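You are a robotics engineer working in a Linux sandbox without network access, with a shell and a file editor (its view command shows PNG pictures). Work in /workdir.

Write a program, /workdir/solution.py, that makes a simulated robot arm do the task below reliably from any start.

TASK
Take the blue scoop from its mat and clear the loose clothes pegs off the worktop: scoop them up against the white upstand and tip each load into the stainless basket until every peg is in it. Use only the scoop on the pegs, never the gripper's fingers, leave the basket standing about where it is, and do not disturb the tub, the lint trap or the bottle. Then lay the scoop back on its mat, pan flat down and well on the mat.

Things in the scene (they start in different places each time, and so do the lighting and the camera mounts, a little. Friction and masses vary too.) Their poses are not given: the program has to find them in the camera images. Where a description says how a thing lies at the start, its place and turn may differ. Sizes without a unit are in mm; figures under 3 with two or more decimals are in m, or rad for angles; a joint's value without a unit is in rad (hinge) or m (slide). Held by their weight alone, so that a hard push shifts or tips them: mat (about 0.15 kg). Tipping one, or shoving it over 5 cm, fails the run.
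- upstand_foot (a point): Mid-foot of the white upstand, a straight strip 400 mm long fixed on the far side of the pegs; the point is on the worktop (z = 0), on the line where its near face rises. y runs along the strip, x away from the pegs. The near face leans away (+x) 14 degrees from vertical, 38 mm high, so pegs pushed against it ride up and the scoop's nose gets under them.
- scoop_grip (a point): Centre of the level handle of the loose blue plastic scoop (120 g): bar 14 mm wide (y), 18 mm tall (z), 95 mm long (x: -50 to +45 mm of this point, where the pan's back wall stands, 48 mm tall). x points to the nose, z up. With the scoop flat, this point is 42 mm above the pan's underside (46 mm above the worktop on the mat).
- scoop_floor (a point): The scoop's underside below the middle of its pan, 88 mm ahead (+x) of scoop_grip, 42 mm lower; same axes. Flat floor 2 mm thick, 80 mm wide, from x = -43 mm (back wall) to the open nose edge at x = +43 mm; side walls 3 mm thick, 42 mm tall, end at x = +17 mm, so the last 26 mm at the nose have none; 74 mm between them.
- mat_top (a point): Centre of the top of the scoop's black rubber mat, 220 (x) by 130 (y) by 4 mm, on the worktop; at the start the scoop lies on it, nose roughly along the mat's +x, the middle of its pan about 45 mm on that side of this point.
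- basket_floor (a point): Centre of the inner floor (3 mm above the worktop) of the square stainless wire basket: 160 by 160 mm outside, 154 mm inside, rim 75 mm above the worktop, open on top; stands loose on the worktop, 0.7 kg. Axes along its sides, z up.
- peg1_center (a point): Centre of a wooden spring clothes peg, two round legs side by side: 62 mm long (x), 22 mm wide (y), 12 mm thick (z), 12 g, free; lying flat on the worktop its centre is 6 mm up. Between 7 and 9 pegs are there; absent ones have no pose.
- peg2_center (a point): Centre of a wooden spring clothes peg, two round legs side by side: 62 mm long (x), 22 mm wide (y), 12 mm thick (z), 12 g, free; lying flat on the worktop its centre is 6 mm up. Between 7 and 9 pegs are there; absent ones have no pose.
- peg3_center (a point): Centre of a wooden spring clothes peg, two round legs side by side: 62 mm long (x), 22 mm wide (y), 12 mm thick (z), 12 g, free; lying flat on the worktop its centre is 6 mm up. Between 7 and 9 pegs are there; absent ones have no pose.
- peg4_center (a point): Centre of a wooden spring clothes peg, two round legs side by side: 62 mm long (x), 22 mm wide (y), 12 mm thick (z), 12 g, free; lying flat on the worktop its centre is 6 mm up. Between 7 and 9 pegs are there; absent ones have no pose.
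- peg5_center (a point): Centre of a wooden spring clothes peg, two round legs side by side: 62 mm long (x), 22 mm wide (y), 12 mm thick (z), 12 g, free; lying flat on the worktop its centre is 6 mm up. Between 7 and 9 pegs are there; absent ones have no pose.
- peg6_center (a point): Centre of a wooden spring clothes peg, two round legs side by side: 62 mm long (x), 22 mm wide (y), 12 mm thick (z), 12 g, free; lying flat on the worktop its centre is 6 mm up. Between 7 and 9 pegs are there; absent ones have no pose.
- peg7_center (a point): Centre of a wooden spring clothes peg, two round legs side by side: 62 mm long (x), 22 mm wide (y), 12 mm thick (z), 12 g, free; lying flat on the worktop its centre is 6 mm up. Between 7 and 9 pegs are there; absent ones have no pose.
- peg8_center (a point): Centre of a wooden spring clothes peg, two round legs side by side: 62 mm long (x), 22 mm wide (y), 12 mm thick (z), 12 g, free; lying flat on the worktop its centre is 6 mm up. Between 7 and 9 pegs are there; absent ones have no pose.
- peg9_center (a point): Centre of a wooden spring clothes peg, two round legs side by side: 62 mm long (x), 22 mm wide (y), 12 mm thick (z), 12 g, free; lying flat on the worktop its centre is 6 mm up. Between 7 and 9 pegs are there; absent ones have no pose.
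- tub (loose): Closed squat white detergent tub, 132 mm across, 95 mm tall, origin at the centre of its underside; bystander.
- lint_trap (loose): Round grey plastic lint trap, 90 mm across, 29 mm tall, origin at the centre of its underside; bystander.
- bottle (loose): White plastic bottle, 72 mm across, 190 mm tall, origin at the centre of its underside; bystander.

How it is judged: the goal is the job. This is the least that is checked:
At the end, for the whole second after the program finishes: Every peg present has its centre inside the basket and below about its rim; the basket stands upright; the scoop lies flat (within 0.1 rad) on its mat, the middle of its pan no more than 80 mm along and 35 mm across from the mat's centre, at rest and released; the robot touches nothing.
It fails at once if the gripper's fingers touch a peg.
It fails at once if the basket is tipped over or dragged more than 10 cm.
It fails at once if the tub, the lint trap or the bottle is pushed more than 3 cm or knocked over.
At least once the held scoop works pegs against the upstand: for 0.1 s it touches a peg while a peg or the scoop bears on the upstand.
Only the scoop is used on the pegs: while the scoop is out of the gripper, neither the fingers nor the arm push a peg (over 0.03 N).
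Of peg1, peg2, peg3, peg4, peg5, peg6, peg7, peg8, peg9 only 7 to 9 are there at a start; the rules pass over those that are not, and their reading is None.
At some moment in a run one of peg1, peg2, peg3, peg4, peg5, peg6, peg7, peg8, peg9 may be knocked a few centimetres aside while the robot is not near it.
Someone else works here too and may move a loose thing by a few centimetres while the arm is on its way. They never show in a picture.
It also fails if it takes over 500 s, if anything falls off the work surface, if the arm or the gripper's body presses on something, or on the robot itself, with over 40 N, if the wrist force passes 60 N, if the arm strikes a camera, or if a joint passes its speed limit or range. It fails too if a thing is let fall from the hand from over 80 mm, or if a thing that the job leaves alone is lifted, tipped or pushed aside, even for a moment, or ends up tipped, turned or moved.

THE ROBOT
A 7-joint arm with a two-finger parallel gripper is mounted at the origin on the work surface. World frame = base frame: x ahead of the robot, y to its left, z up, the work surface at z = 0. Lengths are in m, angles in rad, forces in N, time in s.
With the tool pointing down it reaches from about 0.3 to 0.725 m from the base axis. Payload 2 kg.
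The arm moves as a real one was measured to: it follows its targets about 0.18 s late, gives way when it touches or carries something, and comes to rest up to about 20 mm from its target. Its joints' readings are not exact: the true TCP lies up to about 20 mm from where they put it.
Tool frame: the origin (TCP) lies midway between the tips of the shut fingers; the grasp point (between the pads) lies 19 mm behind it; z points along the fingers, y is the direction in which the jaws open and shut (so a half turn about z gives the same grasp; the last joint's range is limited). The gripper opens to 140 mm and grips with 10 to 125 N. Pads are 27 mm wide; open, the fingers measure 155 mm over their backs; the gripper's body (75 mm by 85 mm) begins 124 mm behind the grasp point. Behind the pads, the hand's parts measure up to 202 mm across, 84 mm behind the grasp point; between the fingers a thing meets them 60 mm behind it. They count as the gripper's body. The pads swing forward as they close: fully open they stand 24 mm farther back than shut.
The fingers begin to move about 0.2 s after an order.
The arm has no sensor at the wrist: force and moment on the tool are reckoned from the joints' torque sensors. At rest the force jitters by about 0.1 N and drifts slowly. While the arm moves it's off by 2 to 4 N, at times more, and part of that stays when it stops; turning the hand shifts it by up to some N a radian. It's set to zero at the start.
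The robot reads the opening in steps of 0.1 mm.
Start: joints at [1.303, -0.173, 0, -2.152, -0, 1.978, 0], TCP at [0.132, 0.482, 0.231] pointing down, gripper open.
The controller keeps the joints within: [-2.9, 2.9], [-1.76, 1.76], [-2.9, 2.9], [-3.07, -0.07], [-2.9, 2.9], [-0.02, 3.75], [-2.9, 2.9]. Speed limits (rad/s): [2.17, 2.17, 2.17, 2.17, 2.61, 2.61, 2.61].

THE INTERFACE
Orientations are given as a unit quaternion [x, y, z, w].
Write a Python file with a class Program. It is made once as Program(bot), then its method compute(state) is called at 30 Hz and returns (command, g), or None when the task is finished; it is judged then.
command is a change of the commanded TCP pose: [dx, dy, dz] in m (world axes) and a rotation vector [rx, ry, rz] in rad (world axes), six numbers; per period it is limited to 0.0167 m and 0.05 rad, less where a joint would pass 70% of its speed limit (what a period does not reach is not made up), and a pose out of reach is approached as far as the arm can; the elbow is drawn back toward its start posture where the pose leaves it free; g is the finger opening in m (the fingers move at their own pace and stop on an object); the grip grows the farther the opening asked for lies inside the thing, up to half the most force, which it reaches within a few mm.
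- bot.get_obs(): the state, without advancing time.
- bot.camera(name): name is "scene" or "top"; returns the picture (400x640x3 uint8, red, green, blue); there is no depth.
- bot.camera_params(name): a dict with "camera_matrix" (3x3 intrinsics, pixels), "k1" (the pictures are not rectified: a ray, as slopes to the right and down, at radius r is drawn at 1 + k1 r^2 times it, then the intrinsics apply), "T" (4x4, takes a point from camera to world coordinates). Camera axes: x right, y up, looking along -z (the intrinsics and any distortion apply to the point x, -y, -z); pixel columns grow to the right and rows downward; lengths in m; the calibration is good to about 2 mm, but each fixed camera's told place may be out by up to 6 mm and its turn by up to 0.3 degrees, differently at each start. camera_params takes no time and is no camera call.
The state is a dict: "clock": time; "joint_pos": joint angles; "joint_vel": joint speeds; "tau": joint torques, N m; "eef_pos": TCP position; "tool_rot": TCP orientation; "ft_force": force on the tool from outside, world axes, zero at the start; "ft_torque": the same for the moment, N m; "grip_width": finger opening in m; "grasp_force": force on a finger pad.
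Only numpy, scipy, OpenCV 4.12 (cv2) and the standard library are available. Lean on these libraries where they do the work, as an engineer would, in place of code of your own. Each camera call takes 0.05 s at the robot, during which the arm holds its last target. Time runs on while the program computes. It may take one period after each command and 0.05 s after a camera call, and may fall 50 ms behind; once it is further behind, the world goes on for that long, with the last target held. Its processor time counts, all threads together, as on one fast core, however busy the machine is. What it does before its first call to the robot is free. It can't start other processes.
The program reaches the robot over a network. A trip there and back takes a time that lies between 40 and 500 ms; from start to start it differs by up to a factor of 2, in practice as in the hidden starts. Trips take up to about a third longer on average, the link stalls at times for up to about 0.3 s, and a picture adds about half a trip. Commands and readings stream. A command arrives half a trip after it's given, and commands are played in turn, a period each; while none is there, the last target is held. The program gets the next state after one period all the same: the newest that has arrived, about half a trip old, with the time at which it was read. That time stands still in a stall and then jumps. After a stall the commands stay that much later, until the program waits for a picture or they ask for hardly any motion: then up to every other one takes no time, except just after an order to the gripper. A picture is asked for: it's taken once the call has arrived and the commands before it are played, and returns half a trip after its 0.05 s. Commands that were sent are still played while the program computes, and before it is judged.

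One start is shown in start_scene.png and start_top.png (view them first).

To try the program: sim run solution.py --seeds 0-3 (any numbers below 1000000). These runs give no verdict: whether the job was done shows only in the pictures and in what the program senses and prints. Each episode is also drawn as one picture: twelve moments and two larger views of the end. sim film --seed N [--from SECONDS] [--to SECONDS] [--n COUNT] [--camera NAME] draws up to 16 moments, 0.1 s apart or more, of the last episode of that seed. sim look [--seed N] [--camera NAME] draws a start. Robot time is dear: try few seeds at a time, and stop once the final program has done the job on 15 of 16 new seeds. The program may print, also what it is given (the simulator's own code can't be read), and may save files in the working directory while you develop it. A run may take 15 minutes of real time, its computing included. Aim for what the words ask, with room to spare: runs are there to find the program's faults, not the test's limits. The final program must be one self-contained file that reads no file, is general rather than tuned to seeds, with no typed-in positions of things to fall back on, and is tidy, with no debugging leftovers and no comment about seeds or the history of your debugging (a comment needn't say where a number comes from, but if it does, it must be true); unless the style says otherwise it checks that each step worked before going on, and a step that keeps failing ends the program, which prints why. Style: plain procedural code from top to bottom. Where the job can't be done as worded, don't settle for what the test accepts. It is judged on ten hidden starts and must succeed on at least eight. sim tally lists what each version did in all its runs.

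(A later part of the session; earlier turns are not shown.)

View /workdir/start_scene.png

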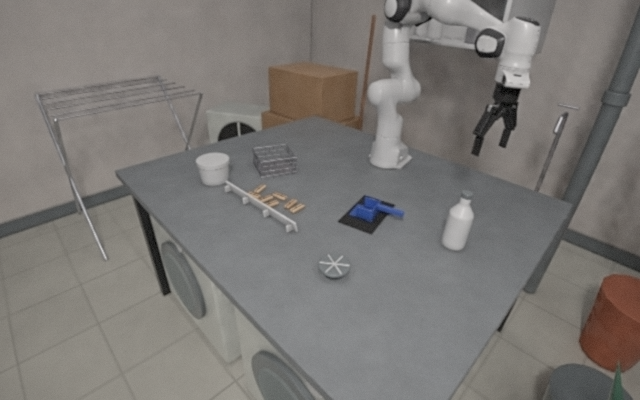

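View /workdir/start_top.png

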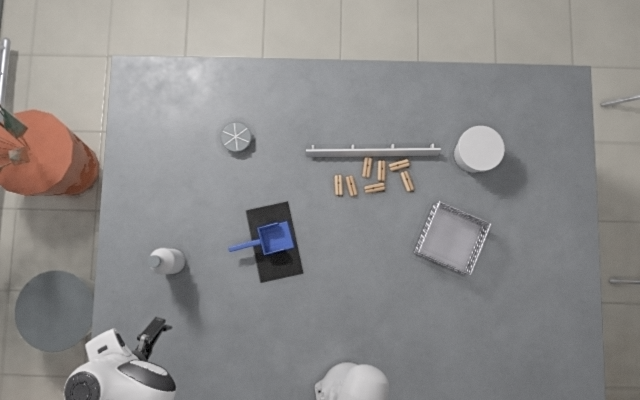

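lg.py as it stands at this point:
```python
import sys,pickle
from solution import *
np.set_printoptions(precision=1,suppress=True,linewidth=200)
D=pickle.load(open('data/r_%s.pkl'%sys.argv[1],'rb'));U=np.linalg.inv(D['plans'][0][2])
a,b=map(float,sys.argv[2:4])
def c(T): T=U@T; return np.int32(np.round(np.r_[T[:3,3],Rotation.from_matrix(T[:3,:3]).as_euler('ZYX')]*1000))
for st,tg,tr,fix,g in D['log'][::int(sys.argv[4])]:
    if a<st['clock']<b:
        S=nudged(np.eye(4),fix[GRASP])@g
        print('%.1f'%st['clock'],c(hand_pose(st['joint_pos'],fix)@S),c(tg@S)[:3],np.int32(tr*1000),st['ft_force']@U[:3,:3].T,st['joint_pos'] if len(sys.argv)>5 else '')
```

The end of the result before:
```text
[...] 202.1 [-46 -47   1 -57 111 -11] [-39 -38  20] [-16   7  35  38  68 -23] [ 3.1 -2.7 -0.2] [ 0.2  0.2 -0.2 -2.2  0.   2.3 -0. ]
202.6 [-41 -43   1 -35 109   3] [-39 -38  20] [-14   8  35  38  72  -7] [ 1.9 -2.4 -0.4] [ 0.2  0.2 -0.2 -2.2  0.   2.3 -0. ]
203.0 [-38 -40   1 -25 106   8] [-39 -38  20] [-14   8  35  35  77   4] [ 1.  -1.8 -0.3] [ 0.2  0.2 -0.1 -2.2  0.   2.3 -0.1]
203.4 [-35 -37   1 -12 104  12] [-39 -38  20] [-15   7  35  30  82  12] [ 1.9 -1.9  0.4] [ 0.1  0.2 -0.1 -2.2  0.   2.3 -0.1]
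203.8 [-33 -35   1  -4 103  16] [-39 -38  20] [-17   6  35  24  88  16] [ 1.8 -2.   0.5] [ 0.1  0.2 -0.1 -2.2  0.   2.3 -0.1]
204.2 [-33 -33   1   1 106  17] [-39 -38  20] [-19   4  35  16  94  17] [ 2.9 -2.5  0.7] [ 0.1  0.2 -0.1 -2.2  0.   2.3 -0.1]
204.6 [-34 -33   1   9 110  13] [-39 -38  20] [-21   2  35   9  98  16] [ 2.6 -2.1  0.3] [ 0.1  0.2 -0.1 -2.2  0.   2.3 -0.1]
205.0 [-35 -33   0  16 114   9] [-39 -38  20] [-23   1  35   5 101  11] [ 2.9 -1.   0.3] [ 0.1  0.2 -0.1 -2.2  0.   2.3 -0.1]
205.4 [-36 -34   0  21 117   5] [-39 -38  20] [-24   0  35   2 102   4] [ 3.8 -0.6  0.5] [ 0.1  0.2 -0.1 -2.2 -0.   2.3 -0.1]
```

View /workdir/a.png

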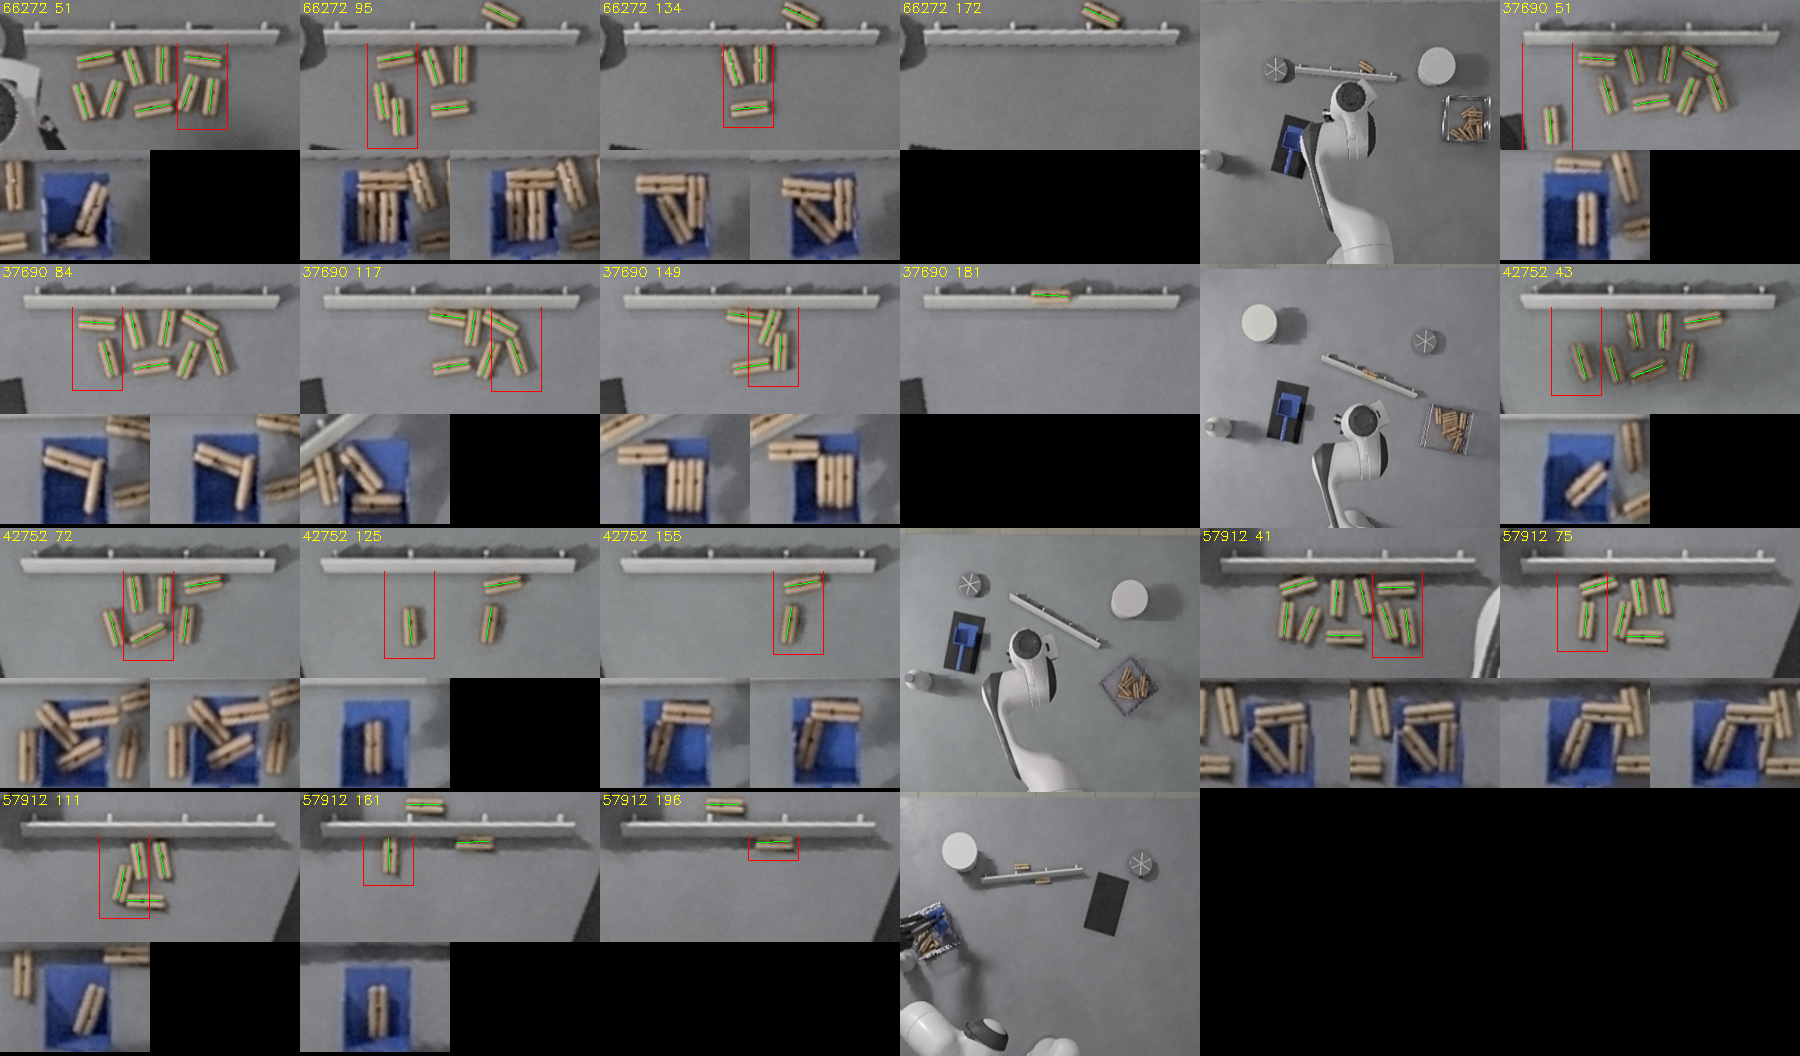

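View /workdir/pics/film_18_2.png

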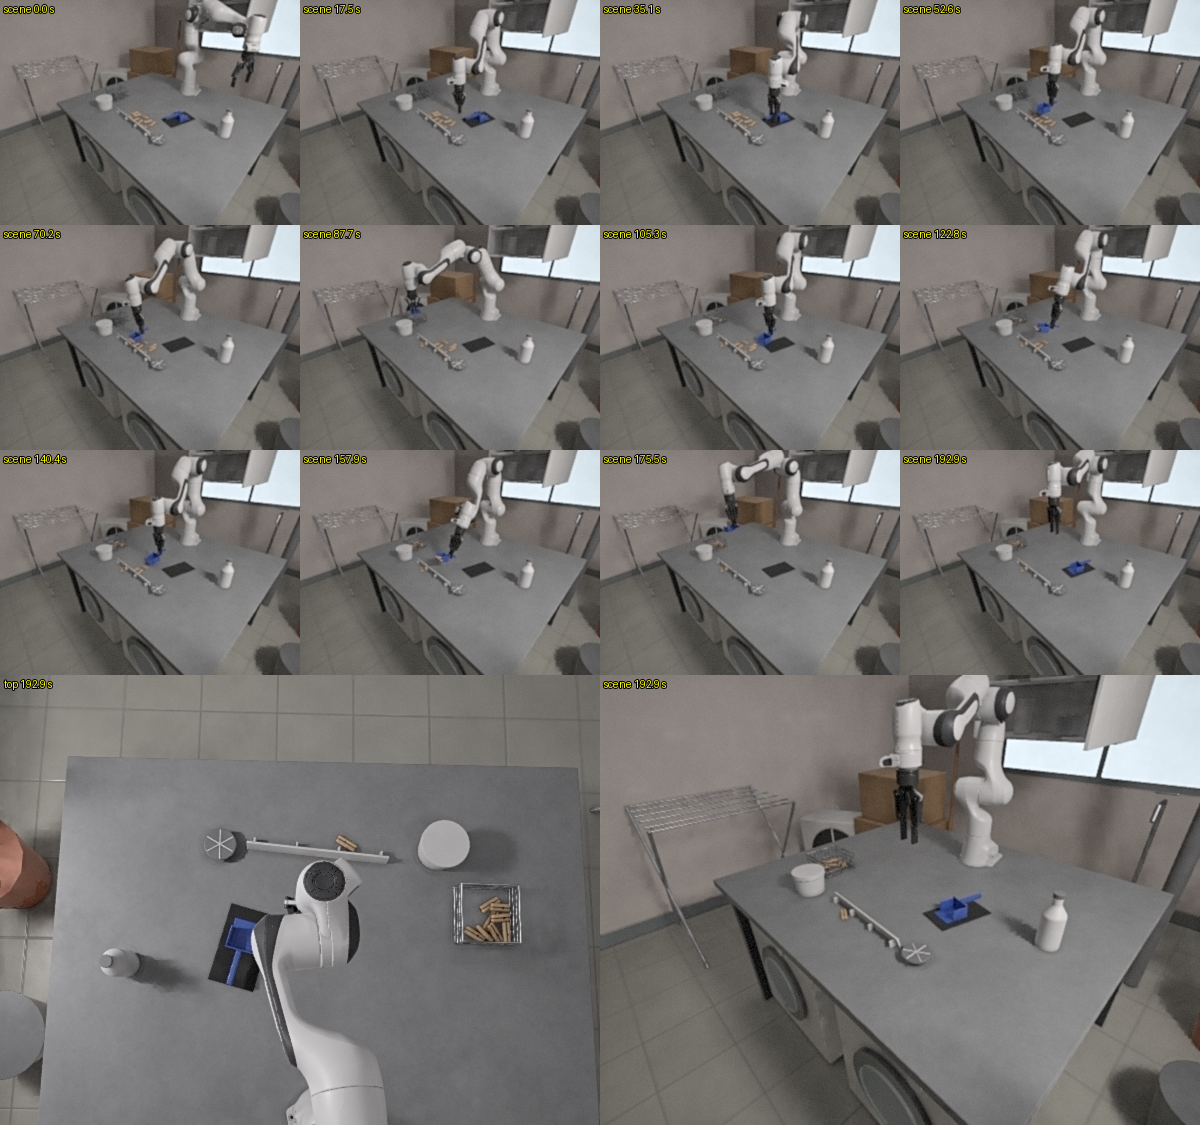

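```bash
cd /workdir; sim film --seed 2 --from 63.5 --to 78.5 --n 16 --camera scene; sim film --seed 5 --from 130 --to 145 --n 16 --camera scene; sim film --seed 2 --from 75 --to 78 --n 4 --camera scene; python3 -c "
import cv2,glob
for f in glob.glob('pics/part*'): print(f,cv2.imread(f).shape)"; python3 lg.py 66272 60 79 9;  python3 lg.py 57912 121 145 10
```

```text
picture: /workdir/pics/part_1_2.png
picture: /workdir/pics/part_2_5.png
picture: /workdir/pics/part_3_2.png
pics/part_3_2.png (900, 1200, 3)
pics/part_0_1.png (675, 1200, 3)
pics/part_1_2.png (900, 1200, 3)
pics/part_2_5.png (900, 1200, 3)
60.3 [-131  -84    0    1  109    0] [-115  -84   -7] [  7   2   0  13 -18   8] [-2.  -0.4  1.9] 
60.6 [-130  -84    0    1  106    0] [-103  -84   -7] [  7   2   0  13 -18   7] [-2.  -0.7  2.7] 
60.9 [-122  -84    0    1  102    0] [-91 -84  -7] [  7   1   0  13 -18   7] [-2.7 -1.9  1.6] 
61.2 [-107  -84    0    1   95   -1] [-79 -84  -7] [  7   1   0  13 -18   7] [-2.  -3.   0.6] 
61.5 [-92 -84   0   1  87  -1] [-67 -84  -7] [  7   1   0  13 -18   6] [-1.7 -2.3  2. ] 
61.8 [-78 -84   0   1  79  -1] [-55 -84  -7] [  7   1   0  13 -18   6] [-3.5 -1.1  1.8] 
62.1 [-65 -84   0   1  74  -2] [-43 -84  -7] [  7   2   0  14 -18   6] [-1.9 -0.8  1.5] 
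62.4 [-53 -84   0   1  74  -2] [-31 -84  -7] [  7   2   0  14 -18   6] [-1.2 -0.6  2.1] 
62.7 [-41 -85   0   0  75  -2] [-19 -84  -7] [  7   2   0  15 -18   5] [-2.5 -2.9  2.4] 
63.0 [-30 -85   0   0  75  -2] [ -7 -84  -7] [  7   2   0  15 -18   5] [-2.2 -1.2  1.2] 
63.3 [-27 -85   0   0  95  -2] [  4 -84  -7] [  7   2   0  16 -18   5] [-6.4  0.2  4.7] 
63.6 [-26 -85  -1   0 114  -2] [ 12 -84  -7] [  7   2   0  17 -18   5] [-8.8 -2.1  8. ] 
63.9 [-25 -85  -1   0 135  -2] [ 13 -84  -7] [  7   2   0  17 -18   5] [-12.9  -1.6   9.4] 
64.2 [-25 -85  -1   0 153  -2] [ 13 -84  -7] [  7   2   0  18 -18   5] [-16.5  -1.7  11. ] 
64.5 [-25 -85  -1   0 162  -2] [ 13 -84  -7] [  7   2   0  18 -18   5] [-16.5  -1.9  11.8] 
64.8 [-25 -85  -1   0 163  -2] [ 12 -84  -7] [  7   1   0  19 -18   5] [-16.5  -1.9  11.9] 
65.1 [-25 -85  -1  -1 163  -1] [  1 -82  -7] [  7   1   0  19 -18   5] [-16.4  -1.7  11.9] 
65.4 [-25 -85  -1  -1 163  -1] [-13 -80  -7] [  7   2   0  19 -18   5] [-16.3  -1.6  11.8] 
65.7 [-25 -85  -1  -1 163  -1] [-28 -77  -7] [  7   4   0  19 -18   6] [-15.2  -2.2  11.5] 
66.0 [-26 -84  -2   0 162   0] [-36 -76  -7] [  7   5   0  19 -18   6] [-10.4  -2.3  10.3] 
66.3 [-25 -83  -1   1 134   0] [-37 -76  -7] [  7   6   0  19 -18   6] [-1.3 -2.1  4.4] 
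66.6 [-19 -78  -1   6 103   3] [-37 -76  -7] [  7   7   0  19 -18   5] [-0.8 -3.6  4.4] 
66.9 [-19 -77  -1   8  98   3] [-37 -76  -7] [  7   7   0  18 -18   3] [-1.  -3.5  3.4] 
67.2 [-20 -76  -1   9  98   4] [-36 -76  -7] [  7   8   0  17 -18   1] [-1.1 -3.   3.3] 
67.5 [-20 -76  -1   9  98   4] [-29 -76  -7] [  7   8   0  16 -18   0] [-1.2 -3.   3.3] 
67.8 [-20 -76  -1   9  98   4] [-20 -76  -7] [  7   9   0  15 -18  -3] [-1.2 -3.2  3.4] 
68.1 [-20 -76  -1  10  98   4] [-11 -76  -7] [  7   9   0  14 -18  -5] [-1.3 -3.1  3.5] 
68.4 [-19 -75   0  11  97   4] [ -2 -76  -7] [  7   9   0  13 -18  -7] [-2.5 -2.6  1.6] 
68.7 [-17 -74   0   9  97   5] [  7 -76  -7] [  7   9   0  12 -18  -9] [-6.3 -1.8  4.6] 
69.0 [-16 -74  -1   3 110   4] [ 15 -76  -7] [  7   9   0  11 -17 -10] [-8.6 -3.   6. ] 
69.3 [-16 -74  -1  -3 125   3] [ 16 -76  -7] [  7   8   0  10 -17 -10] [-10.9  -2.3   7.3] 
69.6 [-15 -74  -1  -8 141   2] [ 16 -76  -7] [  7   7   0  10 -17  -9] [-15.   -2.2   9.4] 
69.9 [-15 -74  -1 -10 150   2] [ 16 -76  -7] [  7   6   0   9 -17  -6] [-16.3  -2.1  10.7] 
70.2 [-15 -74  -1 -10 151   2] [ 16 -76  -7] [  7   5   0   9 -17  -4] [-16.5  -2.2  10.6] 
70.5 [-15 -74  -1 -10 151   2] [  9 -78  -7] [  7   3   0   8 -17  -1] [-16.5  -2.2  10.7] 
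70.8 [-15 -74  -1 -10 151   2] [ -4 -84  -7] [  7   2   0   8 -17   0] [-16.5  -2.3  10.8] 
71.1 [-15 -74  -1 -10 151   2] [-18 -89  -7] [  6   1   0   7 -17   3] [-16.3  -2.3  10.7] 
71.4 [-16 -75  -2 -11 152   2] [-27 -92  -7] [  6   0   0   7 -17   5] [-12.9   0.3  11.1] 
71.7 [ -5 -81  -1  -9 115   3] [-27 -92  -7] [  6  -1   0   6 -17   8] [-4.   1.   7.1] 
72.0 [ -5 -85  -1  -1  98   4] [-27 -92  -7] [  6  -1   0   5 -17   9] [-0.4  0.   5.5] 
72.3 [ -8 -89  -1   0  96   4] [-27 -92  -7] [  6  -1   0   4 -17   9] [0.6 0.5 7.1] 
72.6 [ -9 -89  -1   1  96   4] [-27 -92  -7] [  6  -2   0   3 -17   9] [0.8 1.4 6.9] 
72.9 [ -9 -89  -1   1  96   4] [-20 -92  -7] [  6  -2   0   2 -17   9] [0.8 1.5 7. ] 
73.2 [ -9 -89  -1   1  96   4] [-11 -92  -7] [  6  -3   0   1 -17   9] [0.8 1.4 7. ] 
73.5 [ -9 -89  -1   1  96   4] [ -2 -92  -7] [  6  -4   0   0 -16   9] [0.5 1.4 7.2] 
73.8 [ -8 -89  -1   1  95   4] [  7 -92  -7] [  6  -4   0   0 -16   9] [-1.1  1.4  5.9] 
74.1 [ -5 -91   0  -1  93   4] [ 14 -92  -7] [  6  -5   0  -1 -16   9] [-4.6  0.6  8.4] 
74.3 [  0 -92  -1  -3  96   4] [ 16 -92  -7] [  6  -5   0  -2 -16  10] [-6.9  1.3  8.5] 
74.7 [  0 -92   0  -3 112   4] [ 16 -92  -7] [  6  -5   0  -3 -16  10] [-9.4  0.   8.5] 
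75.0 [  0 -92  -1  -3 122   4] [ 16 -92  -7] [  6  -5   0  -4 -16  11] [-11.    0.1   8.9] 
75.3 [  0 -92  -1  -3 123   4] [ 16 -92  -7] [  6  -5   0  -5 -16  12] [-10.9   0.    8.8] 
75.6 [  0 -92  -1  -3 123   4] [ 12 -89  -2] [  6  -5   0  -6 -16  13] [-11.1   0.1   8.8] 
75.9 [  0 -92  -1  -3 123   4] [  6 -85   6] [  6  -4   0  -8 -16  14] [-11.1   0.3   9.1] 
76.2 [  0 -92  -1  -3 123   4] [  7 -84  15] [  6  -4   0  -9 -16  14] [-10.9   0.4   9.1] 
76.4 [  0 -92   0  -1 102   3] [  9 -84  24] [  6  -3   0 -10 -16  15] [-9.5 -0.7  7.8] 
76.8 [  0 -90   1   3  23   0] [  9 -84  34] [  6  -1   0 -10 -16  14] [-8.1 -1.2  2.1] 
77.1 [  1 -89   4   6 -45  -2] [  4 -84  49] [  6   0   0  -9 -16  13] [-7.8 -0.7  1.8] 
77.4 [   3  -88   11    8 -119   -3] [  0 -84  59] [  6   1   0  -9 -16  12] [-5.1 -1.8  0.4] 
77.7 [   5  -86   21   12 -177   -4] [  0 -84  60] [  7   2   0  -8 -15   9] [-2.1 -1.2 -1.5] 
78.0 [   9  -83   43   17 -231   -5] [ -7 -84  64] [ 7  2  1 -6 -8  6] [-1.3 -1.3 -3.5] 
78.2 [   7  -82   49   18 -241   -6] [-32 -86  77] [ 6  2  1 -5 -5  3] [-0.7 -2.2 -4.1] 
78.6 [   6  -82   50   19 -242   -6] [-39 -86  89] [ 5  2  3 -4 -7  0] [-0.1 -3.3 -4.3] 
78.9 [  -4  -82   57   18 -246   -5] [-39 -86  98] [ 4  3  4 -3 -8 -4] [ 0.6 -0.9 -2.8] 
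121.1 [-130   40    0   -2  122    0] [-113   40   -7] [-4  3 27  9 39  7] [ 1.5 -2.1  1.9] 
121.4 [-123   40    0   -1  118    0] [-99  40  -7] [-4  3 27  9 39  8] [ 1.1 -1.8  0.7] 
121.8 [-107   40    0    0  111    0] [-86  40  -7] [-4  3 27  9 39  8] [-0.7 -1.8  0.9] 
122.1 [-92  40   0   0 103   0] [-73  40  -7] [-4  3 27  9 39  8] [ 1.9 -2.1  2.3] 
122.4 [-76  40   0   0  95   0] [-59  40  -7] [-4  3 27  9 39  8] [ 2.7 -0.1  0.8] 
122.8 [-60  40   0   0  88   0] [-46  40  -7] [-4  3 27  9 39  8] [ 1.7 -1.   0.7] 
123.1 [-56  40   0  -2 105   0] [-33  40  -7] [-4  3 27  9 39  9] [-3.3 -2.2  4. ] 
123.4 [-56  40   0  -5 128   0] [-19  40  -7] [-4  3 27  9 39 10] [-7.8 -1.5  7.6] 
123.8 [-55  40   0  -7 151   0] [-6 40 -7] [-4  3 27  9 39 12] [-10.3  -1.3   9.7] 
124.1 [-55  40   0  -9 173   0] [ 3 40 -7] [-4  3 27  9 39 15] [-15.2  -0.8  13.2] 
124.4 [-54  40   0 -11 199  -1] [ 3 40 -7] [-4  3 27 10 40 18] [-19.3  -1.2  15.8] 
124.8 [-54  40   0 -11 211  -1] [ 3 40 -7] [-4  4 27 12 40 22] [-20.2  -0.9  17.5] 
125.1 [-54  40   0 -11 211   0] [-7 41 -7] [-4  5 27 13 40 25] [-20.2  -0.6  17.3] 
125.4 [-54  40   0 -11 212   0] [-23  43  -7] [-4  6 27 15 40 29] [-19.6  -1.4  16.9] 
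125.8 [-55  40  -1 -11 213   0] [-40  45  -7] [-4  7 27 16 40 33] [-14.7  -2.6  15.3] 
126.1 [-56  41  -1 -10 196   2] [-56  47  -7] [-5  8 27 17 40 37] [-10.   -4.8  14.1] 
126.4 [-56  43  -1  -7 167   5] [-66  48  -7] [-5 10 27 17 40 40] [-3.6 -3.8 10.3] 
126.8 [-57  50  -1   5 139   9] [-66  48  -7] [-5 10 27 14 40 41] [ 1.2 -3.8  7.3] 
127.1 [-57  54  -1  13 127  11] [-66  48  -7] [-5  8 27 11 40 37] [ 1.9 -3.3  5.9] 
127.4 [-57  54  -1  14 127  11] [-66  48  -7] [-4  7 27  7 39 33] [ 1.7 -3.4  5.9] 
127.8 [-57  54  -1  14 127  11] [-59  48  -7] [-4  5 27  3 39 29] [ 1.7 -3.4  5.9] 
128.1 [-57  54  -1  14 127  11] [-49  48  -7] [-4  4 27  0 38 25] [ 1.6 -3.4  5.9] 
128.4 [-57  54   0  14 126  11] [-39  48  -7] [-4  3 27 -4 38 21] [-0.4 -3.3  6.2] 
128.7 [-56  54   0  14 125  11] [-29  48  -7] [-4  1 27 -7 38 17] [-4.1 -1.7  6.7] 
129.1 [-56  54   0  14 138  11] [-19  48  -7] [ -4   0  27 -11  37  12] [-7.6 -1.3  8.6] 
129.4 [-55  54   0  13 156  10] [-9 48 -7] [ -4  -1  27 -15  37   8] [-11.7  -1.9  11. ] 
129.8 [-55  54   0   9 174   8] [-6 48 -7] [ -4  -2  27 -17  37   5] [-15.2  -0.5  11.9] 
130.1 [-55  54   0   4 191   6] [-6 48 -7] [ -3  -3  27 -19  37   3] [-16.9   0.6  13.3] 
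130.4 [-55  54   0   2 194   6] [-9 47 -7] [ -3  -3  27 -20  37   2] [-16.5   1.2  13.5] 
130.7 [-55  54   0   1 194   5] [-23  44  -7] [ -3  -5  27 -20  37   2] [-16.3   1.4  13.3] 
131.1 [-55  53   0   1 194   5] [-39  39  -7] [ -3  -7  27 -21  36   2] [-15.6   2.2  13.2] 
131.4 [-56  52  -1  -1 193   5] [-55  35  -7] [ -3  -9  27 -22  36   2] [-10.    3.   12.7] 
131.7 [-57  46  -1  -5 168   2] [-66  32  -7] [ -3 -12  27 -22  36   4] [-4.4  3.1 10.2] 
132.1 [-56  31  -1 -14 139  -6] [-67  32  -7] [ -2 -13  27 -21  36   7] [ 1.1 -0.1  5.9] 
132.4 [-56  27  -1 -10 124  -7] [-67  32  -7] [ -3 -11  27 -19  37  11] [2.6 0.7 3.4] 
132.7 [-56  26  -1  -7 123  -6] [-66  32  -7] [ -3  -9  27 -17  37  14] [2.6 0.1 3. ] 
133.1 [-56  26  -1  -6 123  -6] [-61  32  -7] [ -3  -8  27 -15  37  16] [ 2.6 -0.5  3. ] 
133.4 [-56  26  -1  -6 123  -6] [-51  32  -7] [ -3  -6  27 -13  37  18] [ 2.4 -0.6  3.3] 
133.6 [-56  27  -1  -5 123  -6] [-41  32  -7] [ -3  -5  27 -11  37  19] [ 1.8 -0.8  3.5] 
134.1 [-55  27   0  -4 122  -6] [-31  32  -7] [ -3  -4  27 -10  38  20] [-1.3 -1.3  3.8] 
134.4 [-54  27   0  -5 124  -6] [-21  32  -7] [-3 -2 27 -8 38 21] [-4.9 -1.7  5.4] 
134.8 [-32  29   0   3 111  -5] [-11  32  -7] [-4 -1 27 -6 38 21] [ 1.5 -2.4  3.3] 
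135.1 [-18  30   0   5 101  -5] [-1 32 -7] [-4  0 27 -4 38 19] [ 0.4 -2.9  1.7] 
135.4 [-16  30   0   5 111  -5] [ 9 32 -7] [-4  0 27 -3 38 17] [-4.1 -1.4  4.7] 
135.7 [-16  30   0   5 128  -6] [16 32 -7] [-4  1 27 -1 38 15] [-6.5 -1.   7.2] 
136.1 [-16  30   0   5 145  -7] [16 32 -7] [-4  2 27  1 39 13] [-8.9 -2.2  8.3] 
136.4 [-15  30   0   5 161  -8] [16 32 -7] [-4  3 27  3 39 11] [-10.7  -2.1  10. ] 
136.8 [-15  30   0   5 164  -8] [16 32 -7] [-4  5 27  6 39  9] [-10.6  -2.6  10.3] 
137.1 [-15  30   0   4 164  -7] [ 6 34 -7] [-4  7 27  9 39  7] [-10.6  -2.5  10.5] 
137.4 [-15  30   0   2 164  -6] [-10  37  -7] [-5  9 27 11 40  6] [-10.3  -3.5  10.2] 
137.8 [-16  30   0   2 164  -5] [-25  39  -7] [-5 11 27 13 40  5] [-7.4 -4.7  9.5] 
138.1 [-16  31  -1   1 160  -5] [-27  40  -7] [-5 13 27 15 40  4] [-3.3 -6.5  9. ] 
138.4 [-14  38   0   9 129   0] [-27  40  -7] [-5 14 27 16 40  3] [ 1.7 -2.   5.1] 
138.8 [-12  44  -1  16 116   4] [-27  40  -7] [-5 13 27 15 40 -1] [ 2.7 -3.2  5.1] 
139.1 [-12  45  -1  15 115   6] [-25  40  -7] [-5 12 27 13 40 -6] [ 3.  -2.7  4. ] 
139.4 [-12  45  -1  14 115   7] [-15  40  -7] [ -5  11  27  11  40 -11] [ 2.9 -2.6  4.1] 
139.7 [-12  45   0  12 115   7] [-5 40 -7] [ -5  10  27   9  39 -15] [ 2.5 -2.2  4.2] 
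140.1 [-11  45   0   9 114   7] [ 5 40 -7] [ -5   8  27   6  39 -19] [ 1.6 -1.8  3.2] 
140.4 [ -6  45   0   5 111   8] [14 40 -7] [ -4   7  27   4  39 -21] [-2.8 -0.4  6.2] 
140.8 [ -6  45   0  -1 122   8] [16 40 -7] [ -4   5  27   1  39 -21] [-5.4 -0.6  6.4] 
141.1 [ -5  45   0  -6 137   7] [16 40 -7] [ -4   3  27  -1  38 -20] [-7.2  1.6  7.5] 
141.4 [ -5  45   0  -7 145   6] [16 40 -7] [ -4   2  27  -3  38 -17] [-8.3  1.3  9.5] 
141.8 [ -5  45   0  -7 146   6] [13 40 -5] [ -4   0  27  -5  38 -14] [-8.4  1.3  9.4] 
142.1 [ -5  45   0  -7 146   6] [ 3 40  3] [ -4   0  27  -6  38 -11] [-8.4  1.3  9.3] 
142.4 [ -5  45   0  -7 146   6] [ 1 40 13] [-3 -2 27 -7 38 -9] [-7.5  1.3  9.3] 
142.8 [ -5  45   0  -8 111   8] [ 3 40 23] [-3 -4 27 -8 38 -6] [-4.8  1.9  7.7] 
143.1 [-4 44  1 -7 37 11] [ 4 40 34] [ -3  -6  27 -12  37  -3] [-2.3  0.1  2.5] 
143.4 [  2  39   4   3 -48   4] [-2 40 50] [ -3  -6  27 -14  37  -2] [-3.3  0.4  1.5] 
143.7 [   4   35   13    8 -125   -4] [-5 40 60] [ -3  -5  27 -14  37  -5] [-0.5 -1.3 -1.3] 
144.1 [   8   33   34   11 -195   -9] [-5 40 60] [ -4  -3  27 -12  38  -7] [ 0.7 -1.6 -3.1] 
144.4 [   4   34   48   10 -223  -10] [-20  37  68] [ -6  -1  28  -9  38 -10] [ 1.8 -1.6 -0.9] 
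144.7 [   2   35   50    7 -226   -8] [-38  33  84] [ -8   0  30  -5  33 -12] [ 3.  -1.2 -0.9]
```

```bash
cd /workdir; cat > zoom.py <<'E'
import sys,subprocess,cv2,numpy as np
seed,cam,u,v=sys.argv[1],sys.argv[2],float(sys.argv[3]),float(sys.argv[4])
L=[]
for t in sys.argv[5:]:
    f=subprocess.run(f'sim film --seed {seed} --from {t} --to {float(t)+.05} --n 1 --camera {cam}',shell=True,capture_output=True,text=True).stdout.split()[-1]
    im=cv2.imread(f);k=im.shape[1]/640
    o=cv2.resize(im[int((v-28)*k):int((v+28)*k),int((u-40)*k):int((u+40)*k)],(400,280),interpolation=cv2.INTER_CUBIC)
    cv2.putText(o,t,(2,14),0,.5,(0,255,255));L.append(o)
print(im.shape)
while len(L)%4:L.append(L[0]*0)
cv2.imwrite('z%s.png'%seed,np.vstack([np.hstack(L[i:i+4]) for i in range(0,len(L),4)]))
E
python3 zoom.py 2 scene 235 192 62 62.6 63.2 65 67 70 72 75 77 77.6 78.2 79; python3 zoom.py 5 scene 280 205 122 123 125 130 134 135 137 141 143.2 143.8 144.3 145
```

View /workdir/z2.png

View /workdir/z5.png

```text
(450, 1200, 3)
(450, 1200, 3)
```

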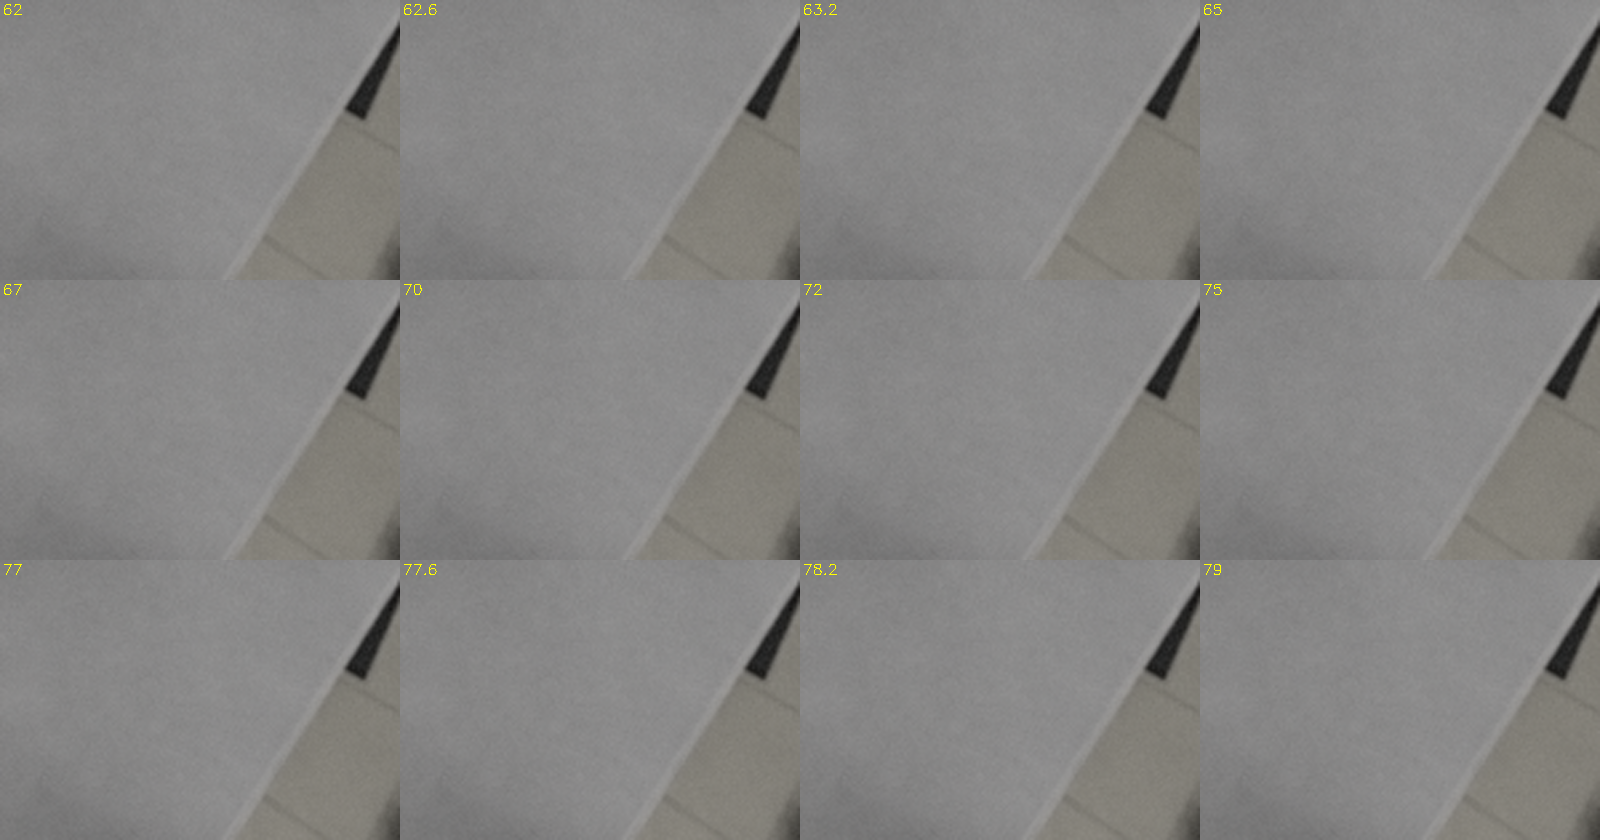

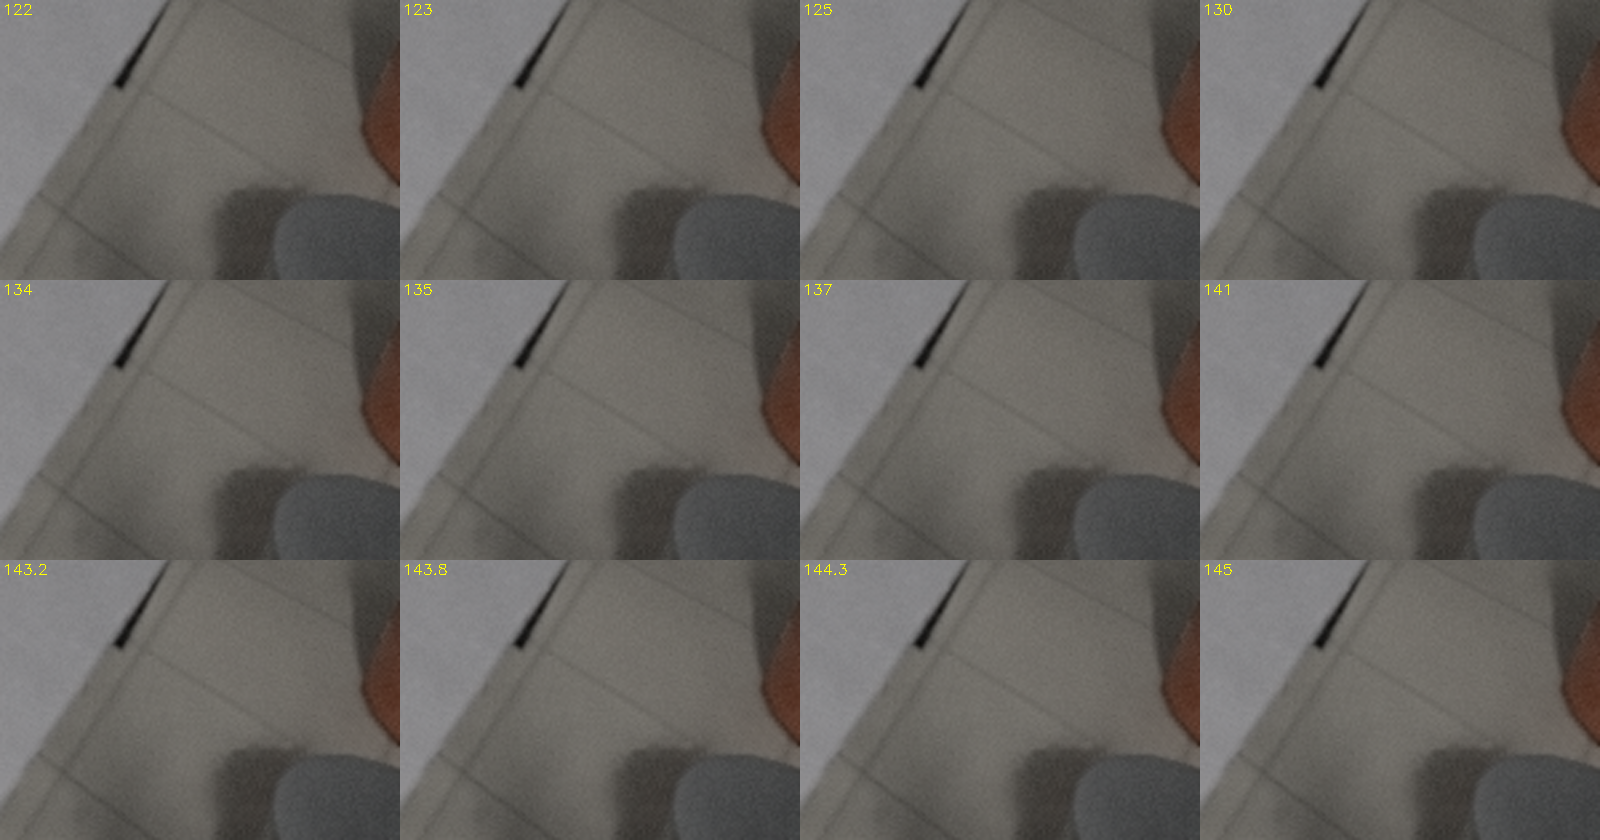

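```bash
cd /workdir; sed -i 's/k=im.shape\[1\]\/640/k=1/' zoom.py; python3 zoom.py 2 scene 262 218 62 62.6 63.2 65 67 70 72 75 77 77.6 78.2 79; python3 zoom.py 5 scene 312 240 122 123 125 130 134 135 137 141 143.2 143.8 144.3 145
```

View /workdir/z2.png

View /workdir/z5.png

```text
(450, 1200, 3)
(450, 1200, 3)
```

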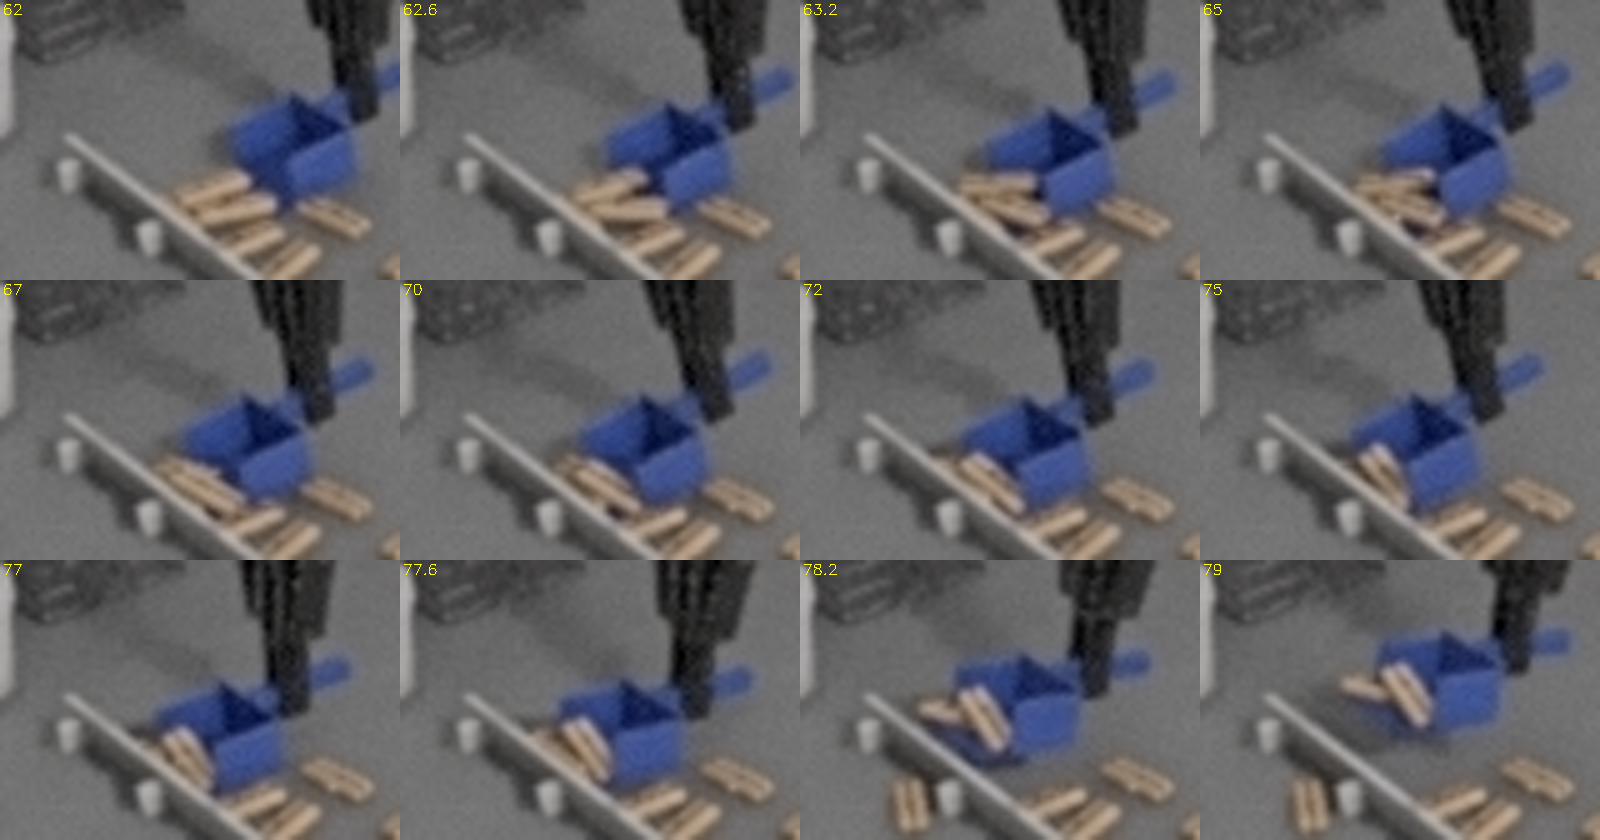

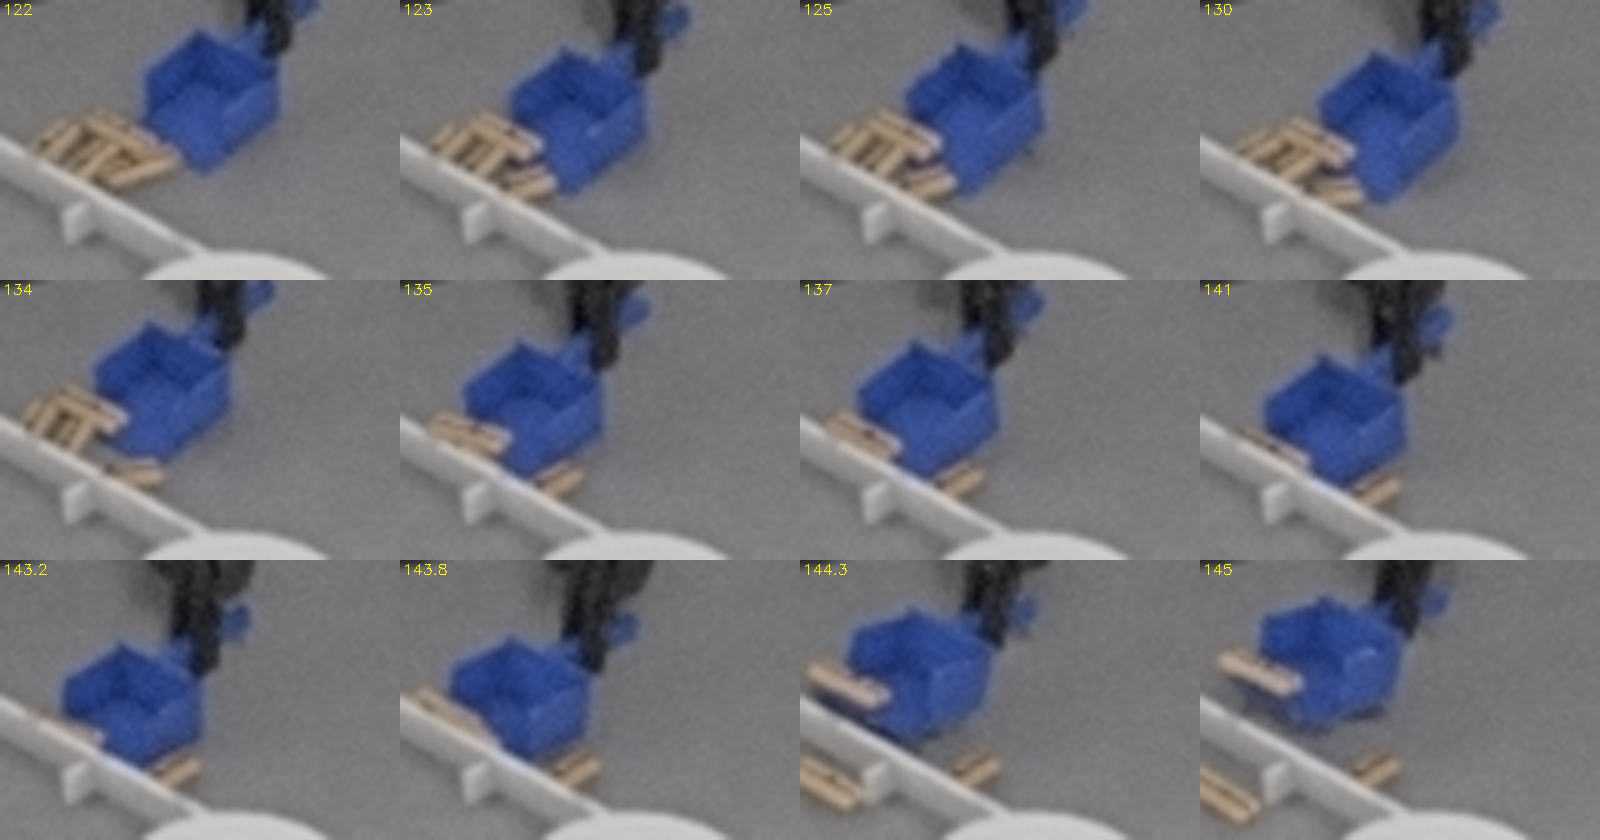

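```bash
cd /workdir; python3 - <<'E'
import pickle,numpy as np
np.set_printoptions(precision=2,suppress=True,linewidth=200)
for n in (57912,66272,42752):
  D=pickle.load(open('data/r_%d.pkl'%n,'rb'));last=-9
  for st,tg,tr,fix,g in D['log']:
    v=abs(st['joint_vel'])/[2.17,2.17,2.17,2.17,2.61,2.61,2.61]
    if (v.max()>.55 or st['joint_pos'][3]<-2.95) and st['clock']>last+1: last=st['clock'];print(n,last,v,st['joint_pos'],tr*1000)
E
```

```text
57912 57.475 [0.3  0.02 0.19 0.18 0.61 0.3  0.52] [-0.   -0.07 -0.03 -2.68  0.37  2.99 -0.47] [  1.79  -0.79   8.63  -2.88 -19.41  16.71]
57912 62.3667 [0.24 0.   0.16 0.04 0.57 0.   0.51] [ 0.33 -0.06 -0.24 -2.7   1.02  3.15 -1.04] [  4.09  -2.09   8.86  -8.31 -39.91  -8.63]
57912 93.425 [0.2  0.04 0.09 0.2  0.57 0.3  0.48] [ 0.27 -0.05 -0.02 -2.63 -0.35  2.93  0.49] [ -2.84   2.72  19.69  -4.36   9.67 -14.4 ]
57912 98.6583 [0.15 0.   0.07 0.04 0.61 0.   0.55] [ 0.01 -0.05  0.12 -2.68 -1.08  3.12  1.14] [ -3.24   4.29  20.21   3.66 -15.94   6.31]
57912 145.6167 [0.4  0.   0.28 0.2  0.55 0.35 0.47] [ 0.1  -0.08  0.03 -2.72 -0.29  3.04  0.32] [-10.55   2.82  32.52   0.17  29.47 -14.33]
57912 148.25 [0.57 0.   0.57 0.01 0.14 0.   0.15] [-0.38 -0.08  0.41 -2.78 -0.7   3.23  0.67] [-10.72   2.46  33.67   1.9   -3.88   5.64]
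57912 180.2167 [0.2  0.03 0.09 0.19 0.61 0.28 0.53] [ 0.27 -0.04 -0.01 -2.64 -0.39  2.95  0.53] [-11.01   6.5   35.    13.87  31.72 -13.39]
57912 183.4083 [0.23 0.02 0.15 0.05 0.63 0.   0.57] [ 0.1  -0.04  0.06 -2.69 -0.92  3.13  1.  ] [-11.16   8.13  35.    31.06 -18.73   6.51]
66272 79.55 [0.56 0.   0.48 0.12 0.3  0.17 0.26] [-0.2  -0.02  0.08 -2.73 -0.18  3.18  0.15] [  3.96   2.26   6.17   0.95  -6.6  -11.41]
66272 82.4333 [0.54 0.   0.57 0.   0.01 0.   0.  ] [-0.41 -0.02  0.25 -2.76 -0.26  3.25  0.22] [  3.09   1.51   9.65  -4.79 -35.74  -0.86]
66272 115.8833 [0.   0.06 0.05 0.18 0.58 0.23 0.53] [ 0.28  0.06 -0.06 -2.47 -0.44  2.85  0.72] [  6.01   1.9    7.08  10.09 -48.11 -13.31]
66272 121.5583 [0.   0.02 0.03 0.01 0.58 0.   0.55] [ 0.22  0.05 -0.07 -2.54 -1.24  3.02  1.47] [  5.3    5.13   9.11  11.37 -81.5   10.  ]
66272 153.8083 [0.11 0.04 0.   0.2  0.59 0.29 0.5 ] [ 0.06 -0.01 -0.03 -2.59 -0.35  2.96  0.45] [  3.57   2.39  17.69  13.35 -34.8  -15.88]
66272 159.4167 [0.05 0.   0.   0.03 0.56 0.   0.52] [-0.11 -0.01  0.02 -2.63 -1.12  3.13  1.15] [  3.05   5.54  20.2   15.2  -68.33   8.37]
42752 108.8167 [0.14 0.04 0.15 0.13 0.58 0.14 0.56] [ 0.12 -0.1   0.08 -2.63 -0.6   2.74  1.22] [  1.82  -0.49   8.23   9.76 -25.5   -8.92]
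42752 114.1917 [0.11 0.07 0.11 0.   0.59 0.   0.58] [ 0.09 -0.12  0.1  -2.69 -1.07  2.81  1.69] [  3.53   3.39   7.58   8.38 -24.15   4.82]
42752 141.9083 [0.   0.01 0.03 0.11 0.56 0.09 0.55] [ 0.3   0.   -0.01 -2.5  -0.68  2.7   1.37] [  2.25   0.1    8.13  20.09 -15.03  -7.7 ]
42752 144.8917 [0.   0.09 0.02 0.01 0.58 0.   0.56] [ 0.3  -0.02  0.02 -2.55 -0.93  2.72  1.65] [  2.53   3.64   7.75  18.86 -17.21   4.76]
42752 171.7917 [0.51 0.04 0.47 0.14 0.59 0.25 0.58] [-0.2  -0.25  0.21 -2.83 -0.6   2.9   1.06] [  5.13  -0.53   7.16  11.12 -14.04 -11.62]
42752 176.825 [0.63 0.   0.57 0.01 0.58 0.19 0.59] [-0.53 -0.31  0.49 -2.89 -0.98  3.05  1.45] [  3.42  -1.36   7.48  -9.93 -16.66   2.81]
42752 191.6667 [0.55 0.07 0.57 0.13 0.28 0.3  0.34] [-0.46 -0.32  0.5  -2.91 -0.42  3.01  0.92] [ -1.21  -3.05  11.68  -2.41 -10.49   6.93]
42752 194.6083 [0. 0. 0. 0. 0. 0. 0.] [-0.83 -0.43  0.91 -2.99 -0.52  3.2   1.11] [-1.03 -4.97 11.33 -6.56 -5.18 -1.45]
42752 195.6167 [0.62 0.12 0.61 0.03 0.14 0.29 0.19] [-0.57 -0.45  0.64 -2.99 -0.49  3.09  1.07] [ 3.05 -3.02 11.01 -7.95 -9.21 -6.1 ]
```

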